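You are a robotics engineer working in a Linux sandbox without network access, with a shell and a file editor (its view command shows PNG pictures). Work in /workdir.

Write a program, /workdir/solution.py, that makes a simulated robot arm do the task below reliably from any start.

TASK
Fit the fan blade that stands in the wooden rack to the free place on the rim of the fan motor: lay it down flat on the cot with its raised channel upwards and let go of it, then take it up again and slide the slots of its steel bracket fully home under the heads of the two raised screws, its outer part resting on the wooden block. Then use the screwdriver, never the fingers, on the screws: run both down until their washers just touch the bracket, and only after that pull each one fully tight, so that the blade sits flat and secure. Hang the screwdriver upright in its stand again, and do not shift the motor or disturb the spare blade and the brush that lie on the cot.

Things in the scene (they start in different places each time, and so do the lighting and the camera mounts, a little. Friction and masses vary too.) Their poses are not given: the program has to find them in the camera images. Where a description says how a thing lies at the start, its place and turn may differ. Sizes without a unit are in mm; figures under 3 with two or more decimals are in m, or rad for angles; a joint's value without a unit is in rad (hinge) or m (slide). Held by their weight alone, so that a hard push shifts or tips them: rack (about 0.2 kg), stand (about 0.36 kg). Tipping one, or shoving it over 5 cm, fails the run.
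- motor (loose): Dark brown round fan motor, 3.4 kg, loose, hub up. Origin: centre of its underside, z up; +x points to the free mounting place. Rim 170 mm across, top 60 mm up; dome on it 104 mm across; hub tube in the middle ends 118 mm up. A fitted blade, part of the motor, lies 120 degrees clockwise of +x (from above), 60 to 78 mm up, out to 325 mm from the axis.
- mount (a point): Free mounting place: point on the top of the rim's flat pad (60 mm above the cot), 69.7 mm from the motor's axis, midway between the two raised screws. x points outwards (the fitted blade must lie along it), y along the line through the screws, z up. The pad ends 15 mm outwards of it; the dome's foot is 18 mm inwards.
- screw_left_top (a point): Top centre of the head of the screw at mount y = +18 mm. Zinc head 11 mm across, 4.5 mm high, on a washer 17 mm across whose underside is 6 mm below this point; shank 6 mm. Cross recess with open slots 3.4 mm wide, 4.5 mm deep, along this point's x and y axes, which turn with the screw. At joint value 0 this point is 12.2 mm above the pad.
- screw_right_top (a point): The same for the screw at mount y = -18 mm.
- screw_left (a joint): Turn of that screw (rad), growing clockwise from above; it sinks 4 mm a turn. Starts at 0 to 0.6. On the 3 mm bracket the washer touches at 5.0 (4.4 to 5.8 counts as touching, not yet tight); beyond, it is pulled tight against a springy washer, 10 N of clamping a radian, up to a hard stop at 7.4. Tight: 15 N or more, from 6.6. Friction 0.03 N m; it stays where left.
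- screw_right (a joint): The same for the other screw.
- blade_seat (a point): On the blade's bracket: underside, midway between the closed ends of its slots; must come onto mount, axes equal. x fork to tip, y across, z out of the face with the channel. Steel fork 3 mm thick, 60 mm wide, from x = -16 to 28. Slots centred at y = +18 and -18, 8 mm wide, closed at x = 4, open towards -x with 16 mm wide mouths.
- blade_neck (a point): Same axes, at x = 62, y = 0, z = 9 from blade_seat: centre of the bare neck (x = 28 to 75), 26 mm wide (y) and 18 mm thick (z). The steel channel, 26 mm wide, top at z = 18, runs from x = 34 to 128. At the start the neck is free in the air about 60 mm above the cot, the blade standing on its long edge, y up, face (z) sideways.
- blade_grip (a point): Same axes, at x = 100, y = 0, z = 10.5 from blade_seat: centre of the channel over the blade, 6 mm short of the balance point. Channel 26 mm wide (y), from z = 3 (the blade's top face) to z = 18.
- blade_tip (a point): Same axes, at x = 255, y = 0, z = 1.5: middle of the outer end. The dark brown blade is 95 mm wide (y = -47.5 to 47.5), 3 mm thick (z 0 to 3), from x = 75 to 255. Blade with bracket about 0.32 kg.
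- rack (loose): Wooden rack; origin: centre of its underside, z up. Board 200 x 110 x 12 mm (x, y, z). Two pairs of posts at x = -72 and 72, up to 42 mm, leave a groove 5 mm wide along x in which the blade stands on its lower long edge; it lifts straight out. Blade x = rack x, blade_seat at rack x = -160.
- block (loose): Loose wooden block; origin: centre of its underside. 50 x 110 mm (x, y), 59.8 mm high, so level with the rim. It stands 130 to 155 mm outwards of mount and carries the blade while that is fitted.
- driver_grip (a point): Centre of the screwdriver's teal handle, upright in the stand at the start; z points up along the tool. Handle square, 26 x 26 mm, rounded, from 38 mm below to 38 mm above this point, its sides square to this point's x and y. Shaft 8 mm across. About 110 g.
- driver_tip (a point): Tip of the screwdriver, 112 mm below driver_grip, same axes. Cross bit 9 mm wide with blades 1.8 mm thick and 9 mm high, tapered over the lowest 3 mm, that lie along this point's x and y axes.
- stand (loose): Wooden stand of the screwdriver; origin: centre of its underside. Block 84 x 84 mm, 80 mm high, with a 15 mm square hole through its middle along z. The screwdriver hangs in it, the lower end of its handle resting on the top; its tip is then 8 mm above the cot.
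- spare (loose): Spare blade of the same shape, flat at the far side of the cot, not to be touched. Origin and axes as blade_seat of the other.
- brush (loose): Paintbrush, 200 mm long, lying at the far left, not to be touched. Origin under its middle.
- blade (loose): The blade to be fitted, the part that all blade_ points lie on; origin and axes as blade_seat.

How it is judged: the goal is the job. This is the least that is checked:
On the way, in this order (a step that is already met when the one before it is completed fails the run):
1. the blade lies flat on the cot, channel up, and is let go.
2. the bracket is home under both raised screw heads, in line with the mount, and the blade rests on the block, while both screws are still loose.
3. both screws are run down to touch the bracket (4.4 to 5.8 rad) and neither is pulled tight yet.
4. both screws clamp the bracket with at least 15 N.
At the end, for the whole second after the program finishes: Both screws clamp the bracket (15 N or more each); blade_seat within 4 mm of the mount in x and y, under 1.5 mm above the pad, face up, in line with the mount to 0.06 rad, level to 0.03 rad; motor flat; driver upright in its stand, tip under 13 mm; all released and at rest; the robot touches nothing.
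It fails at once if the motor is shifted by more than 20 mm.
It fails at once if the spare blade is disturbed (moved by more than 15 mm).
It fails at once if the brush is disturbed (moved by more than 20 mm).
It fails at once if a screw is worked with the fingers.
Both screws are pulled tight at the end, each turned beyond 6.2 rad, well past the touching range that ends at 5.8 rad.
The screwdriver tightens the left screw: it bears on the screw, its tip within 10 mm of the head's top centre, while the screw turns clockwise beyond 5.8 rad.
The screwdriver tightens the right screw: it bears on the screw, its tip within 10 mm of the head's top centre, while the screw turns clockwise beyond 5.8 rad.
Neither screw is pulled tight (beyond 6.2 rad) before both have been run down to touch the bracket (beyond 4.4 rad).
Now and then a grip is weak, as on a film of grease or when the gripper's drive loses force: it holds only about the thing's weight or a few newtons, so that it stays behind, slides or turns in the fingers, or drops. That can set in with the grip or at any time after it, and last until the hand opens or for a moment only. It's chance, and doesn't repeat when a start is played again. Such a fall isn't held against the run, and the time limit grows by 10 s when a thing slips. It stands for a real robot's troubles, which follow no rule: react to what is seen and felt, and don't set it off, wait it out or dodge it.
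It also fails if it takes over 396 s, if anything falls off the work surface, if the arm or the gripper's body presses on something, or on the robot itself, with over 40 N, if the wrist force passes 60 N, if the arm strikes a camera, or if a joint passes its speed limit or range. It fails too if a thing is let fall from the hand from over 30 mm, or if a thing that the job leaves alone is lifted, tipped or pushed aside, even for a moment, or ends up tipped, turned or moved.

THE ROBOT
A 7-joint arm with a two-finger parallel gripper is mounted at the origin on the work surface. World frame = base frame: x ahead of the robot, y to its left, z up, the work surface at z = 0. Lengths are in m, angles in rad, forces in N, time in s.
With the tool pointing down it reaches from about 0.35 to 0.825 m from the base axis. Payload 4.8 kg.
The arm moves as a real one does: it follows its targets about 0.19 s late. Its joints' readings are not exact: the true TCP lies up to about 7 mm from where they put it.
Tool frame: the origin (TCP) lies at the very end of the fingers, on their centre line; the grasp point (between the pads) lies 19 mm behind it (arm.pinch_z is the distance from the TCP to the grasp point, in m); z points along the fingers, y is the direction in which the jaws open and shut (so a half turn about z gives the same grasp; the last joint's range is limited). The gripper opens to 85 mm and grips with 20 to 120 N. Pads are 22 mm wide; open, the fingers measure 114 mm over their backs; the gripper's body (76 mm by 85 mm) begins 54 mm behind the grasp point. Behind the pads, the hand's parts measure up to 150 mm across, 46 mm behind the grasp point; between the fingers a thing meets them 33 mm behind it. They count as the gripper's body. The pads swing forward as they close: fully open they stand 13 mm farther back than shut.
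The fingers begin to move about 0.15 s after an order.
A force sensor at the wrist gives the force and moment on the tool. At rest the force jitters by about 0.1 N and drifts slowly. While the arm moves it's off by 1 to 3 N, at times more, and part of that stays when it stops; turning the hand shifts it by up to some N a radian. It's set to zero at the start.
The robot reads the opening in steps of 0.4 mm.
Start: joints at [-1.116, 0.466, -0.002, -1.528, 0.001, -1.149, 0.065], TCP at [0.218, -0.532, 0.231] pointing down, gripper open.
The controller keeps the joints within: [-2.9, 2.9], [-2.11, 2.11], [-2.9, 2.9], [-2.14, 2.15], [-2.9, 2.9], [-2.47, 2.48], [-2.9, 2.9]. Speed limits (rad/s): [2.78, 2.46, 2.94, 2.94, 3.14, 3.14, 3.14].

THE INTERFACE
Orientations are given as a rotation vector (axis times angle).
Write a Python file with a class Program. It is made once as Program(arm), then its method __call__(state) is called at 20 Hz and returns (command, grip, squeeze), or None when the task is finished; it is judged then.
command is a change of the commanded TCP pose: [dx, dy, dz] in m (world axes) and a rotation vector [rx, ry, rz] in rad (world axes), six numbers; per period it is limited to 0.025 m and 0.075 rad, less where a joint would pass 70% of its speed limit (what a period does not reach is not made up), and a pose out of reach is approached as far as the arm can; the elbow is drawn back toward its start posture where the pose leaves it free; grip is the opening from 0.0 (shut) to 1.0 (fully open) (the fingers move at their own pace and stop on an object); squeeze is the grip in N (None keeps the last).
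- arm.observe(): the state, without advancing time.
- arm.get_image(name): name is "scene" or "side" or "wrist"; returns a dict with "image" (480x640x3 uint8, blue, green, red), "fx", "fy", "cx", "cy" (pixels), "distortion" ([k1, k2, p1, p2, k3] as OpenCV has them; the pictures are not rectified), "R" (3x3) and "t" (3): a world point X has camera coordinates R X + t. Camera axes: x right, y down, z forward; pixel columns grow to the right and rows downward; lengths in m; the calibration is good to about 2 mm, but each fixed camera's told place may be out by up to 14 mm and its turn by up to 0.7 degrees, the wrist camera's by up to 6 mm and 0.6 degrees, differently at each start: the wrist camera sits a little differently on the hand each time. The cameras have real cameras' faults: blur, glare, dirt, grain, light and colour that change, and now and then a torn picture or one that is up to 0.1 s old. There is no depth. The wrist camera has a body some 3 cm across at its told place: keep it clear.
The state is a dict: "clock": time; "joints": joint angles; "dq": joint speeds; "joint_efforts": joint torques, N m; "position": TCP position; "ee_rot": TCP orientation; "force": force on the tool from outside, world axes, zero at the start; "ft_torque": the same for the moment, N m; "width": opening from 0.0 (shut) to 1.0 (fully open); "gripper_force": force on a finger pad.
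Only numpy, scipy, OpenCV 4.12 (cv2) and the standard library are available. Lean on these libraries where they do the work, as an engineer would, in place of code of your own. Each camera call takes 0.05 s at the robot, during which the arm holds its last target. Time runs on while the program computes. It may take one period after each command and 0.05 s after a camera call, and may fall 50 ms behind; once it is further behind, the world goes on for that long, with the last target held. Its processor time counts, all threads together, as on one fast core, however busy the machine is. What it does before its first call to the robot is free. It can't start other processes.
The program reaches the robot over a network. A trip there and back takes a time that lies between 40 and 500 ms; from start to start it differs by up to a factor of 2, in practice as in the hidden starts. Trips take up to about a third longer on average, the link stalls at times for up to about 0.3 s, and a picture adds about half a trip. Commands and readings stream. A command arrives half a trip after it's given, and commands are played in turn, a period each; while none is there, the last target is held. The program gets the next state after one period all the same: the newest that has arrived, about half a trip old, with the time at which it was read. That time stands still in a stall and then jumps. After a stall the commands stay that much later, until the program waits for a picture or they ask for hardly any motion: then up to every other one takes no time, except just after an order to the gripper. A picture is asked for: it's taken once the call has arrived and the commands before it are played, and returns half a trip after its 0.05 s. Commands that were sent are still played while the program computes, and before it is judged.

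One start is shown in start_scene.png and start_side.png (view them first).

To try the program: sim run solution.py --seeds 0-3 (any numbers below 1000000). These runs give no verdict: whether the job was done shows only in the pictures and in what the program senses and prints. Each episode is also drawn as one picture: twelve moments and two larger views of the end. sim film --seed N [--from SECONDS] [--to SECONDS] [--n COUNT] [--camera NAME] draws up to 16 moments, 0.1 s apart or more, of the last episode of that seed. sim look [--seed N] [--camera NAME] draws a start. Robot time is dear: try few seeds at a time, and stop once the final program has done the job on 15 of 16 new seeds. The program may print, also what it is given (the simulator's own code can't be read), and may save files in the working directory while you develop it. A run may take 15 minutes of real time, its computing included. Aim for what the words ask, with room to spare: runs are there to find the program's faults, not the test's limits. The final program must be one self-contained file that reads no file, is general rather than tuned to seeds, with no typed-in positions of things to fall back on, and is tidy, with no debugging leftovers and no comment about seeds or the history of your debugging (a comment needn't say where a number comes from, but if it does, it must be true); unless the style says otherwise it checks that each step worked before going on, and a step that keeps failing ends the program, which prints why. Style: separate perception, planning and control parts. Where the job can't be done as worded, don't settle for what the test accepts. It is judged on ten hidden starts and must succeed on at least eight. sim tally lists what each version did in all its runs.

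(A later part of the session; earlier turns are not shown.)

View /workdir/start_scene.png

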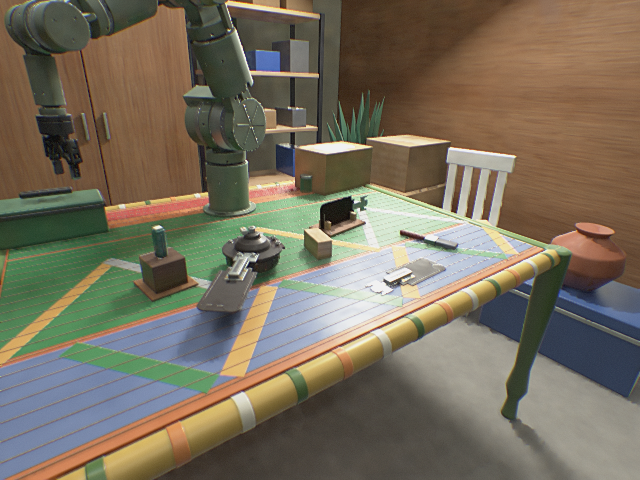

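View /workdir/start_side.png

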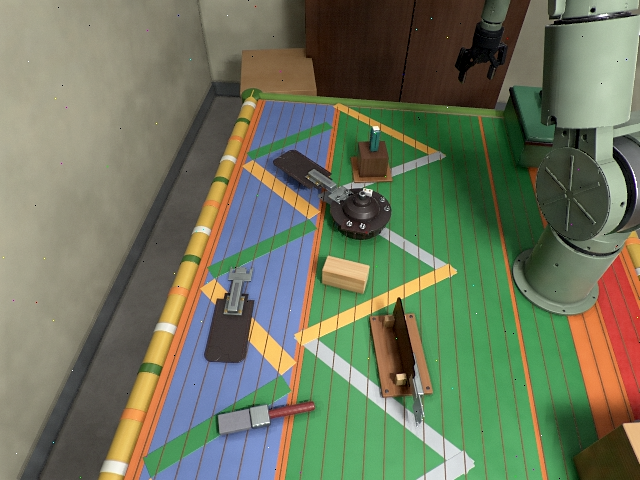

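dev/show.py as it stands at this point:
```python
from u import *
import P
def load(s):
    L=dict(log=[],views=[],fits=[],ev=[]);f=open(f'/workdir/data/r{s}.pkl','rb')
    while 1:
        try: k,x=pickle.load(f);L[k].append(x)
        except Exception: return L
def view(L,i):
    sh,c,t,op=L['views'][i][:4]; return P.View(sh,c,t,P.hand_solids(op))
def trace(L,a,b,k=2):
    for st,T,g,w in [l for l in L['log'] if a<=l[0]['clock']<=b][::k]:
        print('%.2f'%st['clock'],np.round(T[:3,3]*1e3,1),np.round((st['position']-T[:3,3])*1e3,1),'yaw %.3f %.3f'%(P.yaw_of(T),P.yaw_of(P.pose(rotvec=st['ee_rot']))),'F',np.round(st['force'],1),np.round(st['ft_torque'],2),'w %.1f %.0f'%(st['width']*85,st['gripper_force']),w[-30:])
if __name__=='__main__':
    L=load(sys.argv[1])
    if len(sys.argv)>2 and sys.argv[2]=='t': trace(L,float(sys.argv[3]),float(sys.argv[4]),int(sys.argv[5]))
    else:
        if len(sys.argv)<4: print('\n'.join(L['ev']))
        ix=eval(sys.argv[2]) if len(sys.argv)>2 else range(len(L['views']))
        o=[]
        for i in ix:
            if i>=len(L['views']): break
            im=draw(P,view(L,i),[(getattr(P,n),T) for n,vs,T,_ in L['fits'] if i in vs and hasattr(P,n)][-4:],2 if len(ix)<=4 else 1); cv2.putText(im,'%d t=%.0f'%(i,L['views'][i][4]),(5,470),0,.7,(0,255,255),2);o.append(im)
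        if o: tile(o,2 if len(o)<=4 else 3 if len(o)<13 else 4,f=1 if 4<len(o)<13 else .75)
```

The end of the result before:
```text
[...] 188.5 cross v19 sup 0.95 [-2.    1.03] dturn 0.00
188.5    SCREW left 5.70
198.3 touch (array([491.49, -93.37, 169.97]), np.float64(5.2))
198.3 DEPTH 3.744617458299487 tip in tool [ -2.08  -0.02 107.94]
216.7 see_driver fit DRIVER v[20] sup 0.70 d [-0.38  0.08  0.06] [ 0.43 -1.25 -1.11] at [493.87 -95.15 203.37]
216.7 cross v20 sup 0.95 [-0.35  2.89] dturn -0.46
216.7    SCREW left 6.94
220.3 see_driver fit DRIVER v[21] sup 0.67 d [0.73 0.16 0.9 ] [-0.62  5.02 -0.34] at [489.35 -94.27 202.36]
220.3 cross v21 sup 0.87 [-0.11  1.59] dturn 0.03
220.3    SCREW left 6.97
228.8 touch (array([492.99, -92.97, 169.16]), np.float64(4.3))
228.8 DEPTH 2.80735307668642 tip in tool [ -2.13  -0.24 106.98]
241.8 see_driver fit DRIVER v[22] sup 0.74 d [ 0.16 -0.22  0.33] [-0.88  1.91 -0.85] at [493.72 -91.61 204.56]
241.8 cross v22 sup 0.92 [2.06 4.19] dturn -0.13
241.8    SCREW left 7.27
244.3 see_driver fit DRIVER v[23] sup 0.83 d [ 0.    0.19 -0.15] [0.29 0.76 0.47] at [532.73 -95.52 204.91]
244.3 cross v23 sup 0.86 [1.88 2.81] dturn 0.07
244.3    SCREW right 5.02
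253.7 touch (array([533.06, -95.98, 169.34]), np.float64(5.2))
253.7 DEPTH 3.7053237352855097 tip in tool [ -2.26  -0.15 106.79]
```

```bash
cd /workdir/dev && python3 show.py c0 'range(0)' | tail -42; cat > pl3.py <<'E'
from show import *
L=load(sys.argv[1]);l=[x for x in L['log'] if float(sys.argv[2])<=x[0]['clock']<=float(sys.argv[3])]
g=lambda k:np.array([x[0][k] for x in l]);t=g('clock');M=[P.pose(x[0]['position'],x[0]['ee_rot']) for x in l];tip=np.array([P.apply(m,(0,0,.108)) for m in M])*1e3
y=np.unwrap([P.yaw_of(m) for m in M]);T=g('ft_torque')[:,2];T=T-T[:8].mean();Ts=np.convolve(T,np.ones(3)/3,'same')
plot(t,[('tip',tip-np.median(tip,0),(-3,3)),('Fxy',g('force')[:,:2]-g('force')[:8,:2].mean(0),(-12,12)),('Fz',g('force')[:,2],(-10,50)),('Mz',T,(-.06,.36)),('screw',float(sys.argv[4])+y[0]-y-.19-Ts/.47,(4.8,7.2))],H=270)
E
python3 pl3.py d0 152 186 5.0; cp ../pics/a.png ../pics/b.png; python3 pl3.py c0 178 228 5.0
```

View /workdir/pics/b.png

View /workdir/pics/a.png

```text
77.9    SCREW right 0.40
85.8 take_driver fit STAND v[10, 11] sup 0.75 d [ 2.24 -1.58  2.39] [ 3.9  -0.7   5.96] at [ 469.47 -349.23   -0.46]
85.8 take_driver fit HUNG_DRIVER v[10, 11] sup 0.75 d [ 0.05 -0.    0.33] [ 0.46 -0.    1.28] at [ 469.42 -349.87  119.06]
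99.1 held v12 sup 0.62 tip [ -1.27  -0.04 108.87]
104.7 touch (array([581.66, -60.61, 169.55]), np.float64(5.0))
104.7 GAUGE 1.037104145252793
109.4 held v13 sup 0.56 tip [ -1.25  -0.2  108.87]
109.4 cross v13 sup 0.77 [-0.74  0.14] dturn -0.00
109.4    SCREW left 0.40
117.3 SEATED [-0.03 -0.16  0.06]
137.0 END depth 5.233426772883757 torque 0.011828534455251779 tip [ -1.25  -0.2  108.87]
138.8 held v14 sup 0.74 tip [ -1.24  -0.46 108.87]
138.8 cross v14 sup 0.86 [3.07 0.36] dturn -0.10
138.8    SCREW left 4.95
144.6 held v15 sup 0.66 tip [ -1.2   -0.53 108.88]
144.6 cross v15 sup 0.77 [-1.35  0.59] dturn -0.00
144.6    SCREW right 0.40
152.3 SEATED [ 0.11  0.04 -0.13]
171.9 END depth 5.39853012154777 torque 0.020781248082962625 tip [ -1.2   -0.53 108.88]
173.7 held v16 sup 0.67 tip [ -1.19  -0.72 108.88]
173.7 cross v16 sup 0.84 [2.64 0.99] dturn -0.10
173.7    SCREW right 4.95
179.7 held v17 sup 0.63 tip [ -1.17  -0.8  108.88]
179.7 cross v17 sup 0.76 [-1.06  0.84] dturn 0.00
179.7    SCREW left 4.95
187.4 SEATED [0.37 0.02 0.2 ]
198.9 END depth 4.8346604797729755 torque -0.07099588316478364 tip [ -1.17  -0.8  108.88]
200.7 held v18 sup 0.73 tip [ -1.16  -0.97 108.88]
200.7 cross v18 sup 0.73 [-0.67  3.29] dturn 0.56
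200.7    SCREW left 7.96
204.8 held v19 sup 0.71 tip [ -1.12  -0.9  108.88]
204.8 cross v19 sup 0.77 [-0.82 -1.27] dturn -0.03
204.8    SCREW right 4.92
212.9 SEATED [-0.42 -0.36  0.44]
224.6 END depth 4.662425867077963 torque 0.023064134979156693 tip [ -1.12  -0.9  108.88]
226.3 held v20 sup 0.68 tip [ -1.14  -0.99 108.88]
226.3 cross v20 sup 0.69 [-0.67  3.29] dturn 0.59
226.3    SCREW right 7.99
232.3 held v21 sup 0.76 tip [ -1.15  -1.12 108.88]
232.3 hang_driver fit STAND v[21] sup 0.72 d [-0.02  0.21 -0.08] [ 0.99 -0.71  2.34] at [ 469.48 -349.02   -0.54]
242.6 touch (array([ 470.42, -350.34,  114.77]), np.float64(2.6))
245.7 hang_driver fit HUNG_DRIVER v[22] sup 0.77 d [ 0.72 -0.19  1.11] [ 1.42 -0.28 -7.43] at [ 470.07 -349.4   118.57]
```

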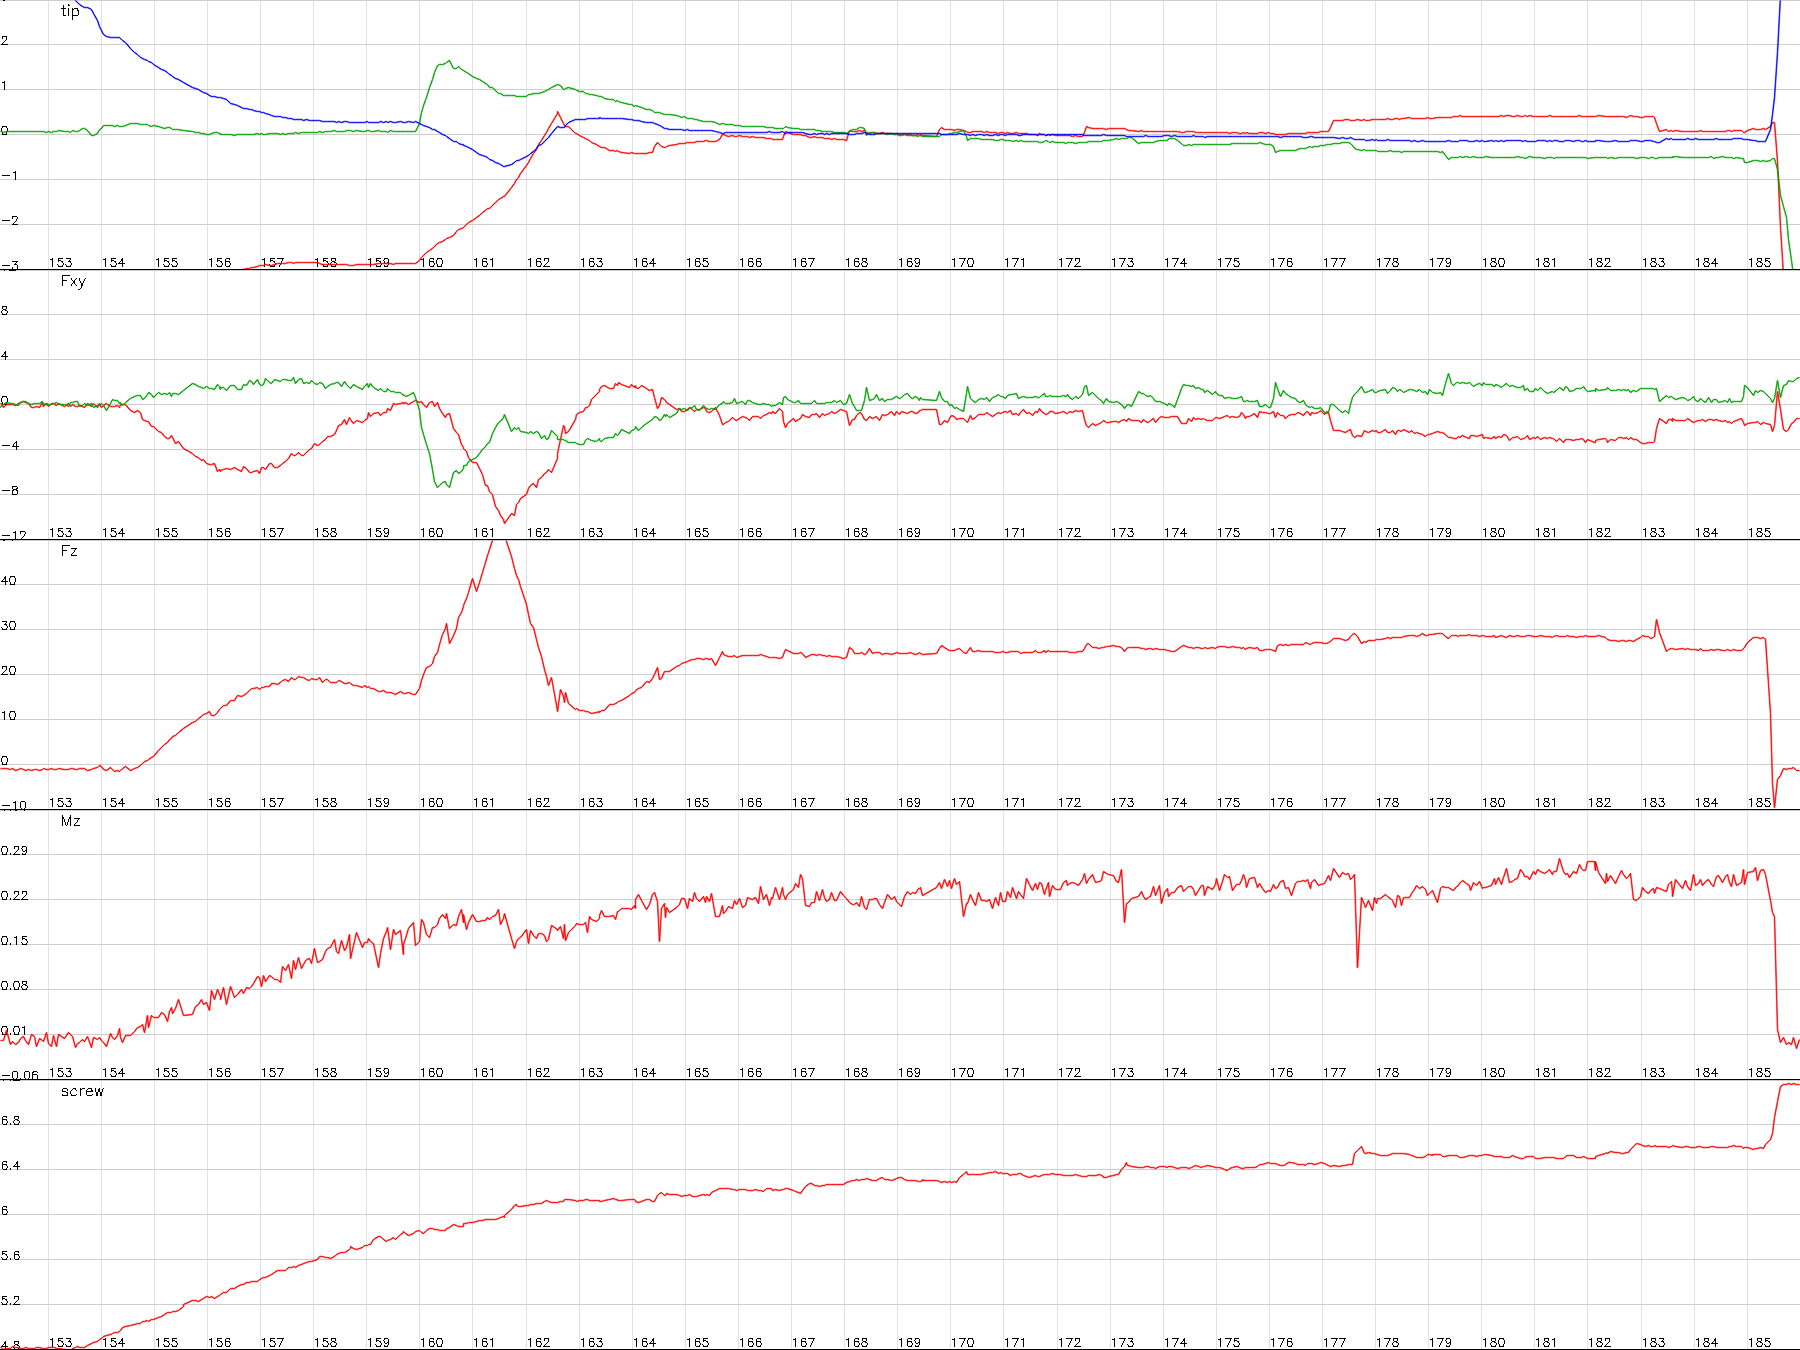

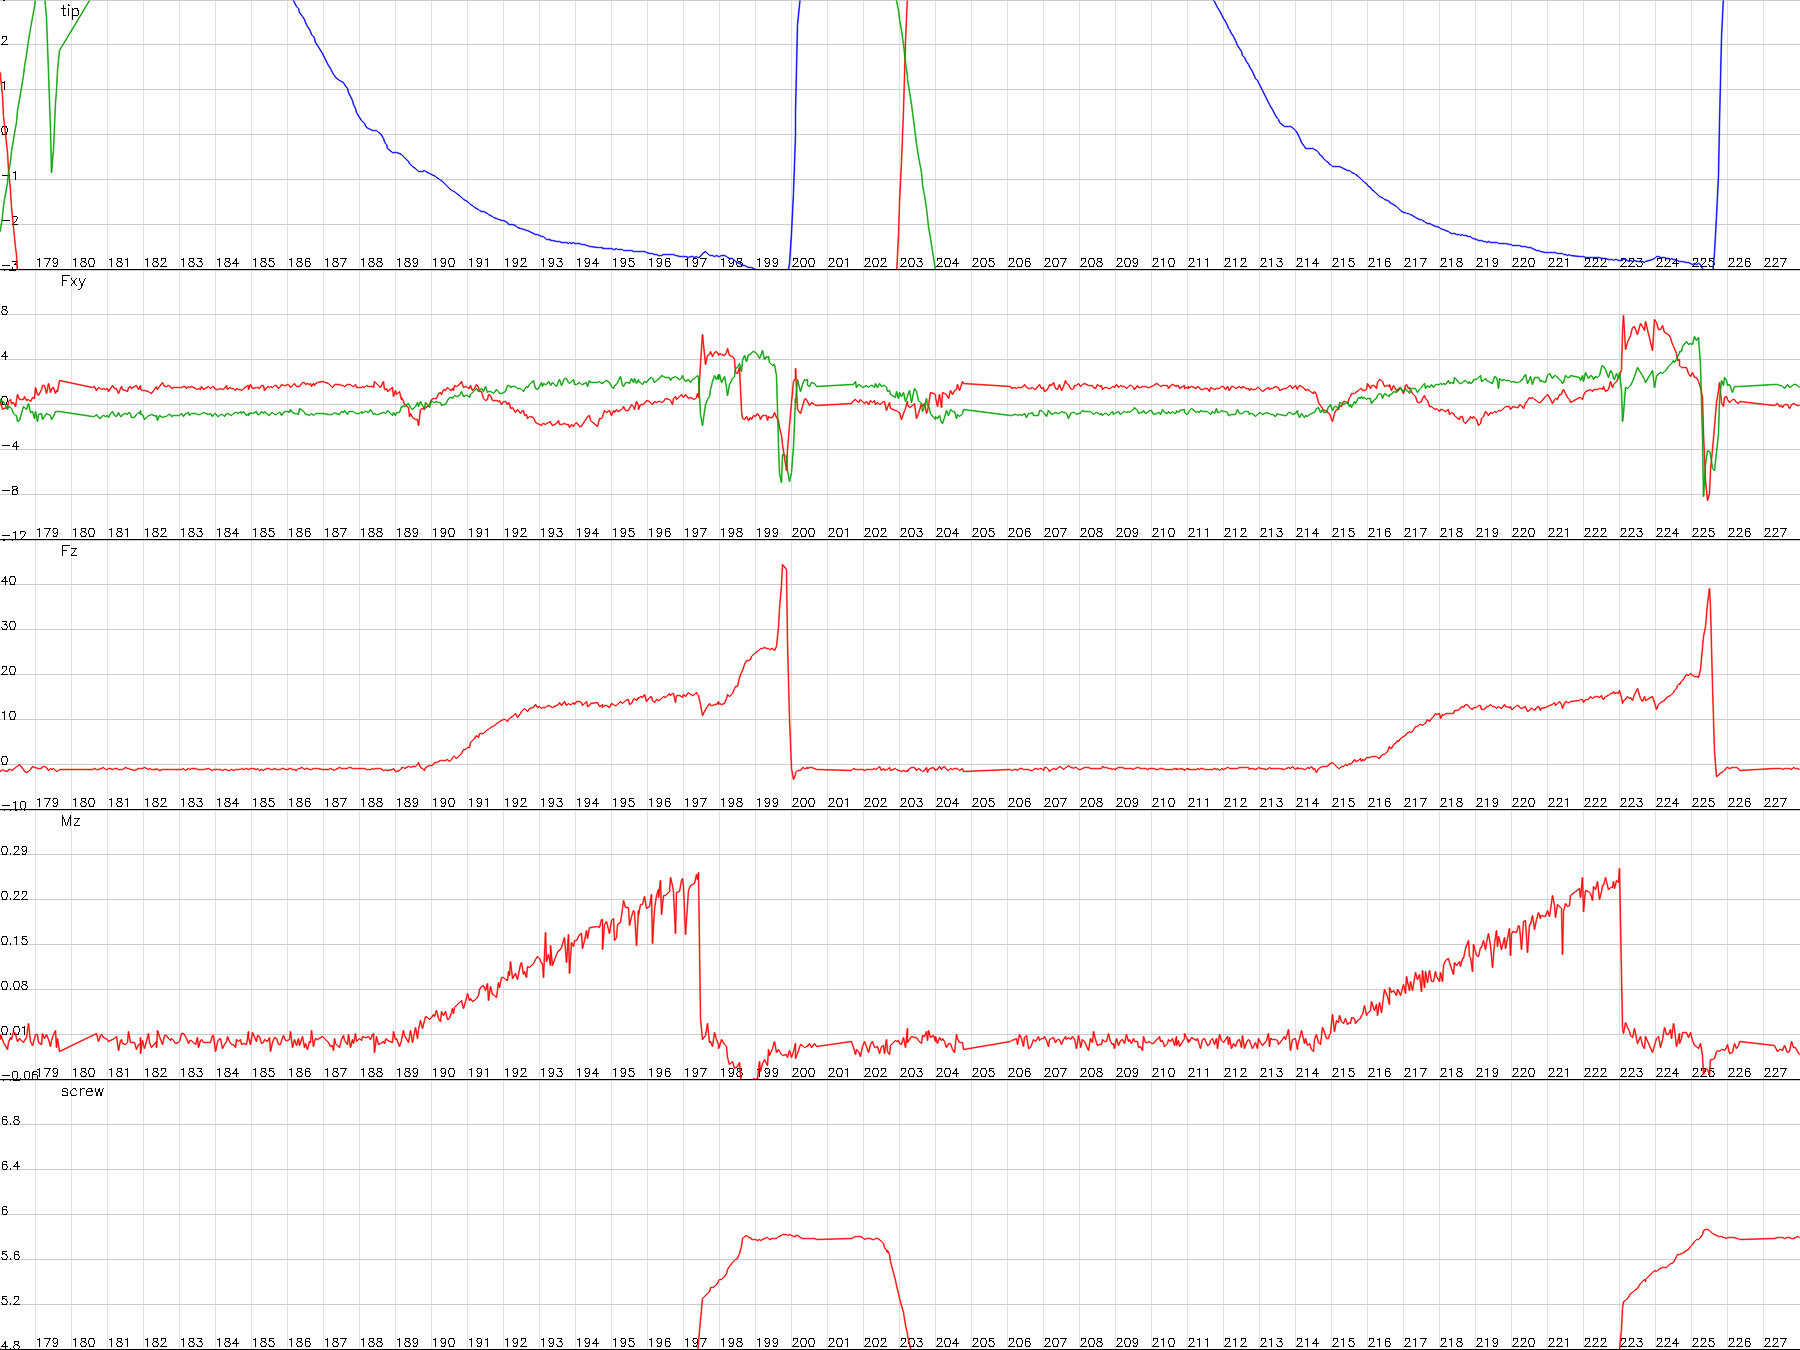

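```bash
cd /workdir/dev && cat ik.py; cat > cp.py <<'E'
from show import *
for s,a,b in(('d0',154,160),('d0',199.3,215),('d0',231,236),('c0',189,197),('c0',214,223),('x3',0,999)):
    L=load(s)['log'];t=np.array([x[0]['clock'] for x in L]);ix=[i for i in np.where((t>a)&(t<b))[0] if 'turn_about' in L[i][3] and 'turn_about' in L[i-15][3]]
    X=[];Y=[]
    for i in ix:
        st=L[i][0];M=P.pose(st['position'],st['ee_rot']);T=L[i-12][1];Rz=P.turn(P.EZ,-np.arctan2(M[1,3],M[0,3]))[:3,:3]
        X.append(np.r_[Rz@st['force'],1]);Y.append(np.r_[Rz@(P.apply(M,(0,0,.108))-P.apply(T,(0,0,.108)))*1e3,(Rz@(M[:3,2]-T[:3,2]))[:2]*1e3])
    X=np.array(X);Y=np.array(Y);C=np.linalg.lstsq(X,Y,rcond=None)[0];print(s,a,np.hypot(M[0,3],M[1,3]));print(C,(X@C-Y).std(0))
E
python3 cp.py; python3 pl.py d0 110 140
```

View /workdir/pics/a.png

```text
from u import *
from scipy.spatial.transform import Rotation as Ro
AX=np.array([[0,0,1],[0,1,0],[0,0,1],[0,-1,0],[0,0,1],[0,-1,0],[0,0,1.]])
OF=np.array([[0,0,0],[0,0,.347],[0,.1096,0],[0,0,.4634],[0,-.0832,0],[0,0,.4011],[0,-.0638,0],[0,0,.3656]])
Q0=np.array([-1.116, 0.466, -0.002, -1.528, 0.001, -1.149, 0.065]);LIM=np.array([2.9,2.11,2.9,2.14,2.9,2.47,2.9])
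def rv(v): return cv2.Rodrigues(np.asarray(v,float))[0]
def fk(q):
    R=np.eye(3);p=np.zeros(3);ps=[];zs=[]
    for i in range(7):
        p=p+R@OF[i];ps.append(p);zs.append(R@AX[i]);R=R@rv(AX[i]*q[i])
    p=p+R@OF[7];ps=np.array(ps);zs=np.array(zs)
    return p,R@np.diag([-1,-1,1.]),np.vstack([np.cross(zs,p-ps).T,zs.T]),ps
def step(q,p,R,k=.02,W=np.ones(7)):
    for it in range(2):
        a,B,J,_=fk(q);e=np.r_[p-a,Ro.from_matrix(R@B.T).as_rotvec()]
        Ji=J.T@np.linalg.inv(J@J.T+1e-5*np.eye(6))
        q=np.clip(q+Ji@e+(it==0)*k*(np.eye(7)-Ji@J)@(W*(Q0-q)),-LIM,LIM)
    return q
if __name__=='__main__':
  log,ims=pickle.load(open('/workdir/data/ex1.pkl','rb'))
  idx=[[i for i,l in enumerate(log) if l[0]['clock']>=s['clock']][:1] for c,s in ims[:9]]; idx=[i[0] if i else len(log)-1 for i in idx]
  for W in (np.ones(7),np.array([0,1,1,1,1,1,0.]),np.array([1,1,1,1,1,1,0.]),np.array([0,0,1,0,0,0,0.])):
   for k in (0,.003,.01,.02,.05,.1):
    q=Q0;Q=[]
    for st,p,r in log: q=step(q,p,rv(r),k,W);Q.append(q)
    print(W,k,np.array([Q[i][2]-log[i][0]['joints'][2] for i in idx]))
d0 154 0.559112758320443
[[ 0.0495  0.0195  0.121   0.1209 -0.0163]
 [ 0.1001 -0.0349 -0.0939  0.1052  0.0206]
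 [ 0.0723 -0.0041  0.0871  0.1878 -0.0016]
 [ 0.7566 -0.3216  0.6377  0.3896  1.1551]] [0.075  0.0293 0.0893 0.2308 0.0534]
d0 199.3 0.5619175915991194
[[-0.0225  0.0014  0.0278  0.1437 -0.0434]
 [ 0.0129  0.2347 -0.0224  0.0036  0.3317]
 [ 0.0938 -0.0371  0.0763  0.2415 -0.0834]
 [ 0.7477  0.3785  0.7331  0.1892  1.9733]] [0.9472 0.3208 0.4117 0.8665 1.2219]
d0 231 0.5644330348351418
[[ 0.2531  0.0307  0.0559  0.4692  0.0526]
 [ 0.0898  0.2168  0.0214  0.2421  0.2419]
 [ 0.1952 -0.0031  0.0561  0.4253  0.0178]
 [ 0.2368  0.2855  0.7497 -0.4702  1.6802]] [0.1604 0.1131 0.0663 0.336  0.1381]
c0 189 0.5654777288102213
[[-0.0521 -0.005   0.0472 -0.1024 -0.0886]
 [ 0.0031  0.0043  0.0201  0.1033 -0.0306]
 [ 0.0062 -0.0209  0.0462  0.0816 -0.0396]
 [ 0.3863 -0.1889  0.8637  0.031   1.2535]] [0.1773 0.0494 0.0718 0.4825 0.2499]
c0 214 0.5978919933006752
[[-0.0452 -0.022   0.0698 -0.0533 -0.2101]
 [-0.0962  0.0699 -0.0022 -0.1553  0.2845]
 [ 0.0238 -0.0284  0.0587  0.1367 -0.0912]
 [ 0.2298 -0.0937  0.7353 -0.4745  1.702 ]] [0.1434 0.0417 0.09   0.4    0.2318]
Traceback (most recent call last):
  File "/workdir/dev/cp.py", line 8, in <module>
    X=np.array(X);Y=np.array(Y);C=np.linalg.lstsq(X,Y,rcond=None)[0];print(s,a,np.hypot(M[0,3],M[1,3]));print(C,(X@C-Y).std(0))
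                                  ~~~~~~~~~~~~~~~^^^^^^^^^^^^^^^^
numpy.linalg.LinAlgError: 1-dimensional array given. Array must be two-dimensional
```

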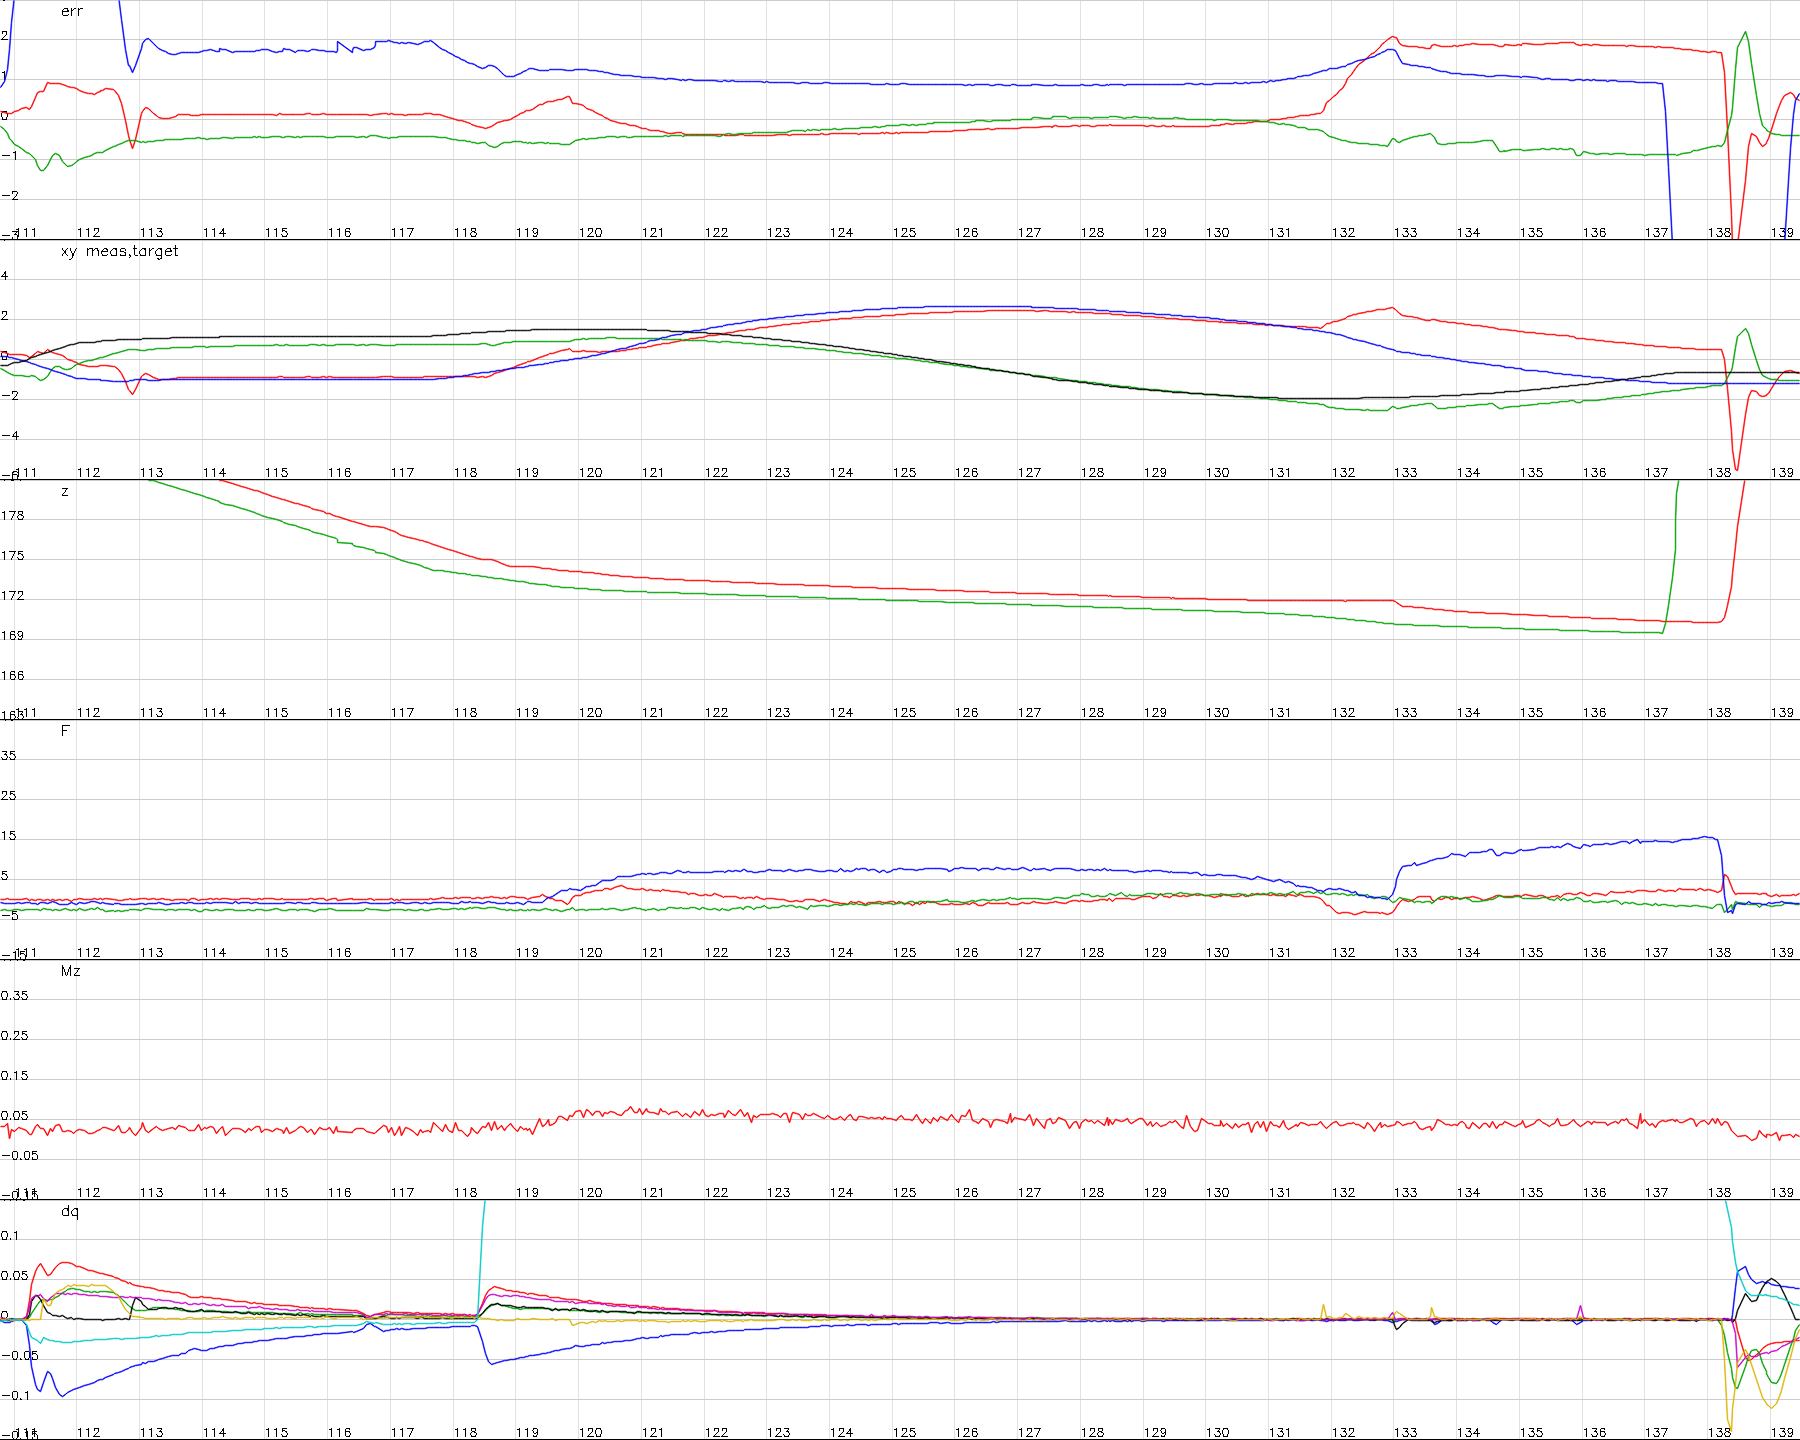

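```bash
cd /workdir/dev && cat > ns.py <<'E'
from show import *
import ik
L=load('d0')['log'];t=np.array([x[0]['clock'] for x in L]);a,b=np.searchsorted(t,(112,137))
for W in (np.ones(7),np.array([1,1,1,1,1,1,0.]),np.array([0,0,1,0,0,0,0.])):
  for k in (.01,.02,.03,.05):
    q=np.array(L[a+12][0]['joints']);e=[]
    for i in range(a,b): q=ik.step(q,L[i][1][:3,3],L[i][1][:3,:3],k,W);e.append(q[2]-L[i+12][0]['joints'][2])
    print(W,k,np.abs(e).max())
for i in range(a,b,40): print(round(t[i],1),np.array(L[i][0]['joints']))
L=load('x3')['log'];print([ (round(L[i][0]['clock']),round(L[i][0]['dq'][6],2)) for i in range(0,len(L),40)])
E
python3 ns.py
```

```text
[1. 1. 1. 1. 1. 1. 1.] 0.01 0.7097510560019756
[1. 1. 1. 1. 1. 1. 1.] 0.02 0.8488755547097944
[1. 1. 1. 1. 1. 1. 1.] 0.03 0.8965218493385313
[1. 1. 1. 1. 1. 1. 1.] 0.05 0.9315866957742146
[1. 1. 1. 1. 1. 1. 0.] 0.01 0.3452648428728541
[1. 1. 1. 1. 1. 1. 0.] 0.02 0.4340178069345968
[1. 1. 1. 1. 1. 1. 0.] 0.03 0.4868742748497051
[1. 1. 1. 1. 1. 1. 0.] 0.05 0.5284900075922228
[0. 0. 1. 0. 0. 0. 0.] 0.01 0.35471145556016453
[0. 0. 1. 0. 0. 0. 0.] 0.02 0.14838521729591891
[0. 0. 1. 0. 0. 0. 0.] 0.03 0.043381546919608216
[0. 0. 1. 0. 0. 0. 0.] 0.05 0.04649644726368518
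112.0 [-0.1946  0.4263  0.1948 -1.6741 -0.0911 -1.0514 -2.2819]
114.0 [-0.1046  0.4682  0.0757 -1.657  -0.0388 -1.0189 -2.327 ]
116.0 [-0.0655  0.4851  0.0222 -1.6428 -0.011  -1.0148 -2.3505]
118.0 [-0.0482  0.4947 -0.0019 -1.638   0.0023 -1.0099 -2.3615]
120.0 [ 0.0044  0.5184 -0.0759 -1.6138  0.0459 -1.0102 -2.0116]
122.0 [ 0.0374  0.5357 -0.1243 -1.5958  0.0761 -1.0144 -1.5374]
124.0 [ 0.0525  0.5453 -0.1478 -1.5859  0.0912 -1.0168 -1.0497]
126.0 [ 0.0592  0.5503 -0.1595 -1.5813  0.0985 -1.0173 -0.5647]
128.0 [ 0.0622  0.5529 -0.1657 -1.5794  0.1022 -1.0173 -0.0605]
130.0 [ 0.0636  0.5541 -0.1691 -1.5792  0.1039 -1.0173  0.4413]
132.0 [ 0.0645  0.5547 -0.1712 -1.5793  0.1042 -1.0163  0.9401]
134.0 [ 0.0661  0.5546 -0.1729 -1.5821  0.1052 -1.0116  1.433 ]
136.0 [ 0.0674  0.5546 -0.1742 -1.5839  0.1063 -1.0106  1.9349]
[(0, np.float64(0.0)), (2, np.float64(-0.27)), (5, np.float64(-0.01)), (7, np.float64(0.0)), (9, np.float64(0.33)), (11, np.float64(-0.01)), (17, np.float64(-1.45)), (19, np.float64(-0.03)), (21, np.float64(-0.01)), (23, np.float64(-0.0)), (25, np.float64(-0.0)), (27, np.float64(-0.0)), (30, np.float64(-0.0)), (33, np.float64(-0.0)), (35, np.float64(-0.0)), (38, np.float64(0.0)), (40, np.float64(-0.0)), (42, np.float64(0.54)), (44, np.float64(0.02)), (47, np.float64(0.56)), (49, np.float64(0.03)), (51, np.float64(0.54)), (53, np.float64(0.06)), (56, np.float64(0.24)), (58, np.float64(0.34)), (60, np.float64(0.02)), (62, np.float64(0.01))]
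```

```bash
cd /workdir/dev && cat > ns.py <<'E'
from show import *
import ik
W=np.array([0,0,1,0,0,0,0.])
for r in(.48,.56,.63):
  for w0,al,A in((.2,.06,4.9),(.25,.12,4.9),(.15,.04,2.6)):
    T=P.pointing_down((r,0,.174),2.4);q=P.joints_for(T);print(r,w0,al);s=0;n=0
    while s<A:
        d=(w0+al*n*.05)*.05;s+=d;n+=1;T=P.pointing_down((r,0,.174-s*.000637),2.4-s);q2=ik.step(q,T[:3,3],T[:3,:3],.038,W)
        if n%40==5: print('  %.1f %.2f'%(n*.05,s),(q2-q)*20,'%.2f %.2f'%(q[2],q[6]))
        q=q2
E
python3 ns.py
```

```text
0.48 0.2 0.06
  0.2 0.05 [ 0.03    0.0102 -0.0375  0.0113  0.0164 -0.0013  0.1969] -0.01 -2.28
  2.2 0.60 [ 0.0289  0.011  -0.0368  0.0111  0.0178 -0.0014  0.3162] -0.08 -1.77
  4.2 1.39 [ 0.0298  0.0128 -0.0389  0.0116  0.0208 -0.0019  0.4342] -0.16 -1.03
  6.2 2.41 [ 0.0317  0.0155 -0.0428  0.0127  0.0255 -0.0028  0.5508] -0.24 -0.04
  8.2 3.68 [ 0.0342  0.0196 -0.0484  0.0142  0.0322 -0.0044  0.6659] -0.33 1.17
0.48 0.25 0.12
  0.2 0.07 [ 0.0387  0.0132 -0.0484  0.0146  0.0212 -0.0017  0.2545] -0.01 -2.27
  2.2 0.86 [ 0.0476  0.0191 -0.0614  0.0185  0.0313 -0.0029  0.4868] -0.12 -1.54
  4.2 2.13 [ 0.0562  0.0281 -0.0765  0.0228  0.0464 -0.0058  0.7156] -0.26 -0.34
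  6.2 3.89 [ 0.0636  0.0433 -0.0961  0.0278  0.0709 -0.0129  0.9378] -0.43 1.31
0.48 0.15 0.04
  0.2 0.04 [ 0.0225  0.0076 -0.0281  0.0085  0.0122 -0.0009  0.1467] -0.01 -2.29
  2.2 0.44 [ 0.0203  0.0075 -0.0257  0.0077  0.0121 -0.0009  0.2272] -0.06 -1.92
  4.2 0.99 [ 0.0199  0.008  -0.0255  0.0076  0.0129 -0.001   0.3068] -0.11 -1.39
  6.2 1.71 [ 0.0204  0.0089 -0.0266  0.0079  0.0144 -0.0012  0.3857] -0.16 -0.70
  8.2 2.59 [ 0.0214  0.0102 -0.0286  0.0084  0.0166 -0.0016  0.4641] -0.22 0.15
0.56 0.2 0.06
  0.2 0.05 [ 0.0301  0.0116 -0.0422  0.0136  0.024  -0.0022  0.1923] -0.01 -2.30
  2.2 0.60 [ 0.0283  0.0126 -0.0409  0.0131  0.0251 -0.0027  0.3121] -0.09 -1.79
  4.2 1.39 [ 0.0278  0.0143 -0.0418  0.0132  0.0277 -0.0035  0.4307] -0.17 -1.05
  6.2 2.41 [ 0.0277  0.0166 -0.0438  0.0136  0.0313 -0.0047  0.5487] -0.26 -0.08
  8.2 3.68 [ 0.0275  0.0195 -0.0465  0.014   0.0357 -0.0064  0.6661] -0.35 1.13
0.56 0.25 0.12
  0.2 0.07 [ 0.0388  0.015  -0.0544  0.0176  0.031  -0.0029  0.2485] -0.01 -2.29
  2.2 0.86 [ 0.0455  0.0217 -0.0671  0.0214  0.0428 -0.0052  0.4806] -0.13 -1.56
  4.2 2.13 [ 0.0488  0.0301 -0.0783  0.0243  0.0567 -0.0093  0.7121] -0.28 -0.38
  6.2 3.89 [ 0.0482  0.0406 -0.0885  0.0259  0.0728 -0.0162  0.9429] -0.44 1.27
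0.56 0.15 0.04
  0.2 0.04 [ 0.0226  0.0087 -0.0316  0.0102  0.0179 -0.0016  0.1432] -0.01 -2.31
  2.2 0.44 [ 0.0201  0.0086 -0.0288  0.0092  0.0173 -0.0017  0.2241] -0.07 -1.94
  4.2 0.99 [ 0.0192  0.0091 -0.0281  0.0089  0.0178 -0.002   0.3041] -0.12 -1.41
  6.2 1.71 [ 0.0189  0.0099 -0.0285  0.0089  0.019  -0.0023  0.3834] -0.18 -0.73
  8.2 2.59 [ 0.0189  0.011  -0.0294  0.0091  0.0207 -0.0029  0.4625] -0.24 0.12
0.63 0.2 0.06
  0.2 0.05 [ 0.0269  0.0119 -0.0429  0.0145  0.0284 -0.0028  0.1914] -0.01 -2.30
  2.2 0.60 [ 0.0245  0.0127 -0.0408  0.0136  0.0287 -0.0034  0.312 ] -0.09 -1.80
  4.2 1.39 [ 0.0231  0.0139 -0.0405  0.0131  0.03   -0.0042  0.4318] -0.17 -1.06
  6.2 2.41 [ 0.0219  0.0153 -0.0408  0.0128  0.0319 -0.0052  0.5512] -0.25 -0.08
  8.2 3.68 [ 0.0206  0.0168 -0.0412  0.0125  0.0338 -0.0063  0.6706] -0.34 1.14
0.63 0.25 0.12
  0.2 0.07 [ 0.0346  0.0154 -0.0553  0.0187  0.0367 -0.0037  0.2474] -0.01 -2.29
  2.2 0.86 [ 0.0387  0.0216 -0.0662  0.0218  0.0478 -0.0064  0.4812] -0.13 -1.57
  4.2 2.13 [ 0.0387  0.0278 -0.0733  0.0231  0.0578 -0.0101  0.7166] -0.27 -0.38
  6.2 3.89 [ 0.0352  0.0336 -0.0772  0.0227  0.0663 -0.0147  0.9537] -0.42 1.28
0.63 0.15 0.04
  0.2 0.04 [ 0.0202  0.0089 -0.0321  0.0108  0.0213 -0.0021  0.1426] -0.01 -2.31
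  2.2 0.44 [ 0.0176  0.0087 -0.029   0.0096  0.02   -0.0022  0.2239] -0.07 -1.95
  4.2 0.99 [ 0.0163  0.009  -0.0277  0.0091  0.0199 -0.0025  0.3043] -0.12 -1.42
  6.2 1.71 [ 0.0155  0.0095 -0.0273  0.0088  0.0204 -0.0028  0.3843] -0.18 -0.74
  8.2 2.59 [ 0.0149  0.0101 -0.0274  0.0086  0.0212 -0.0032  0.4641] -0.23 0.11
```

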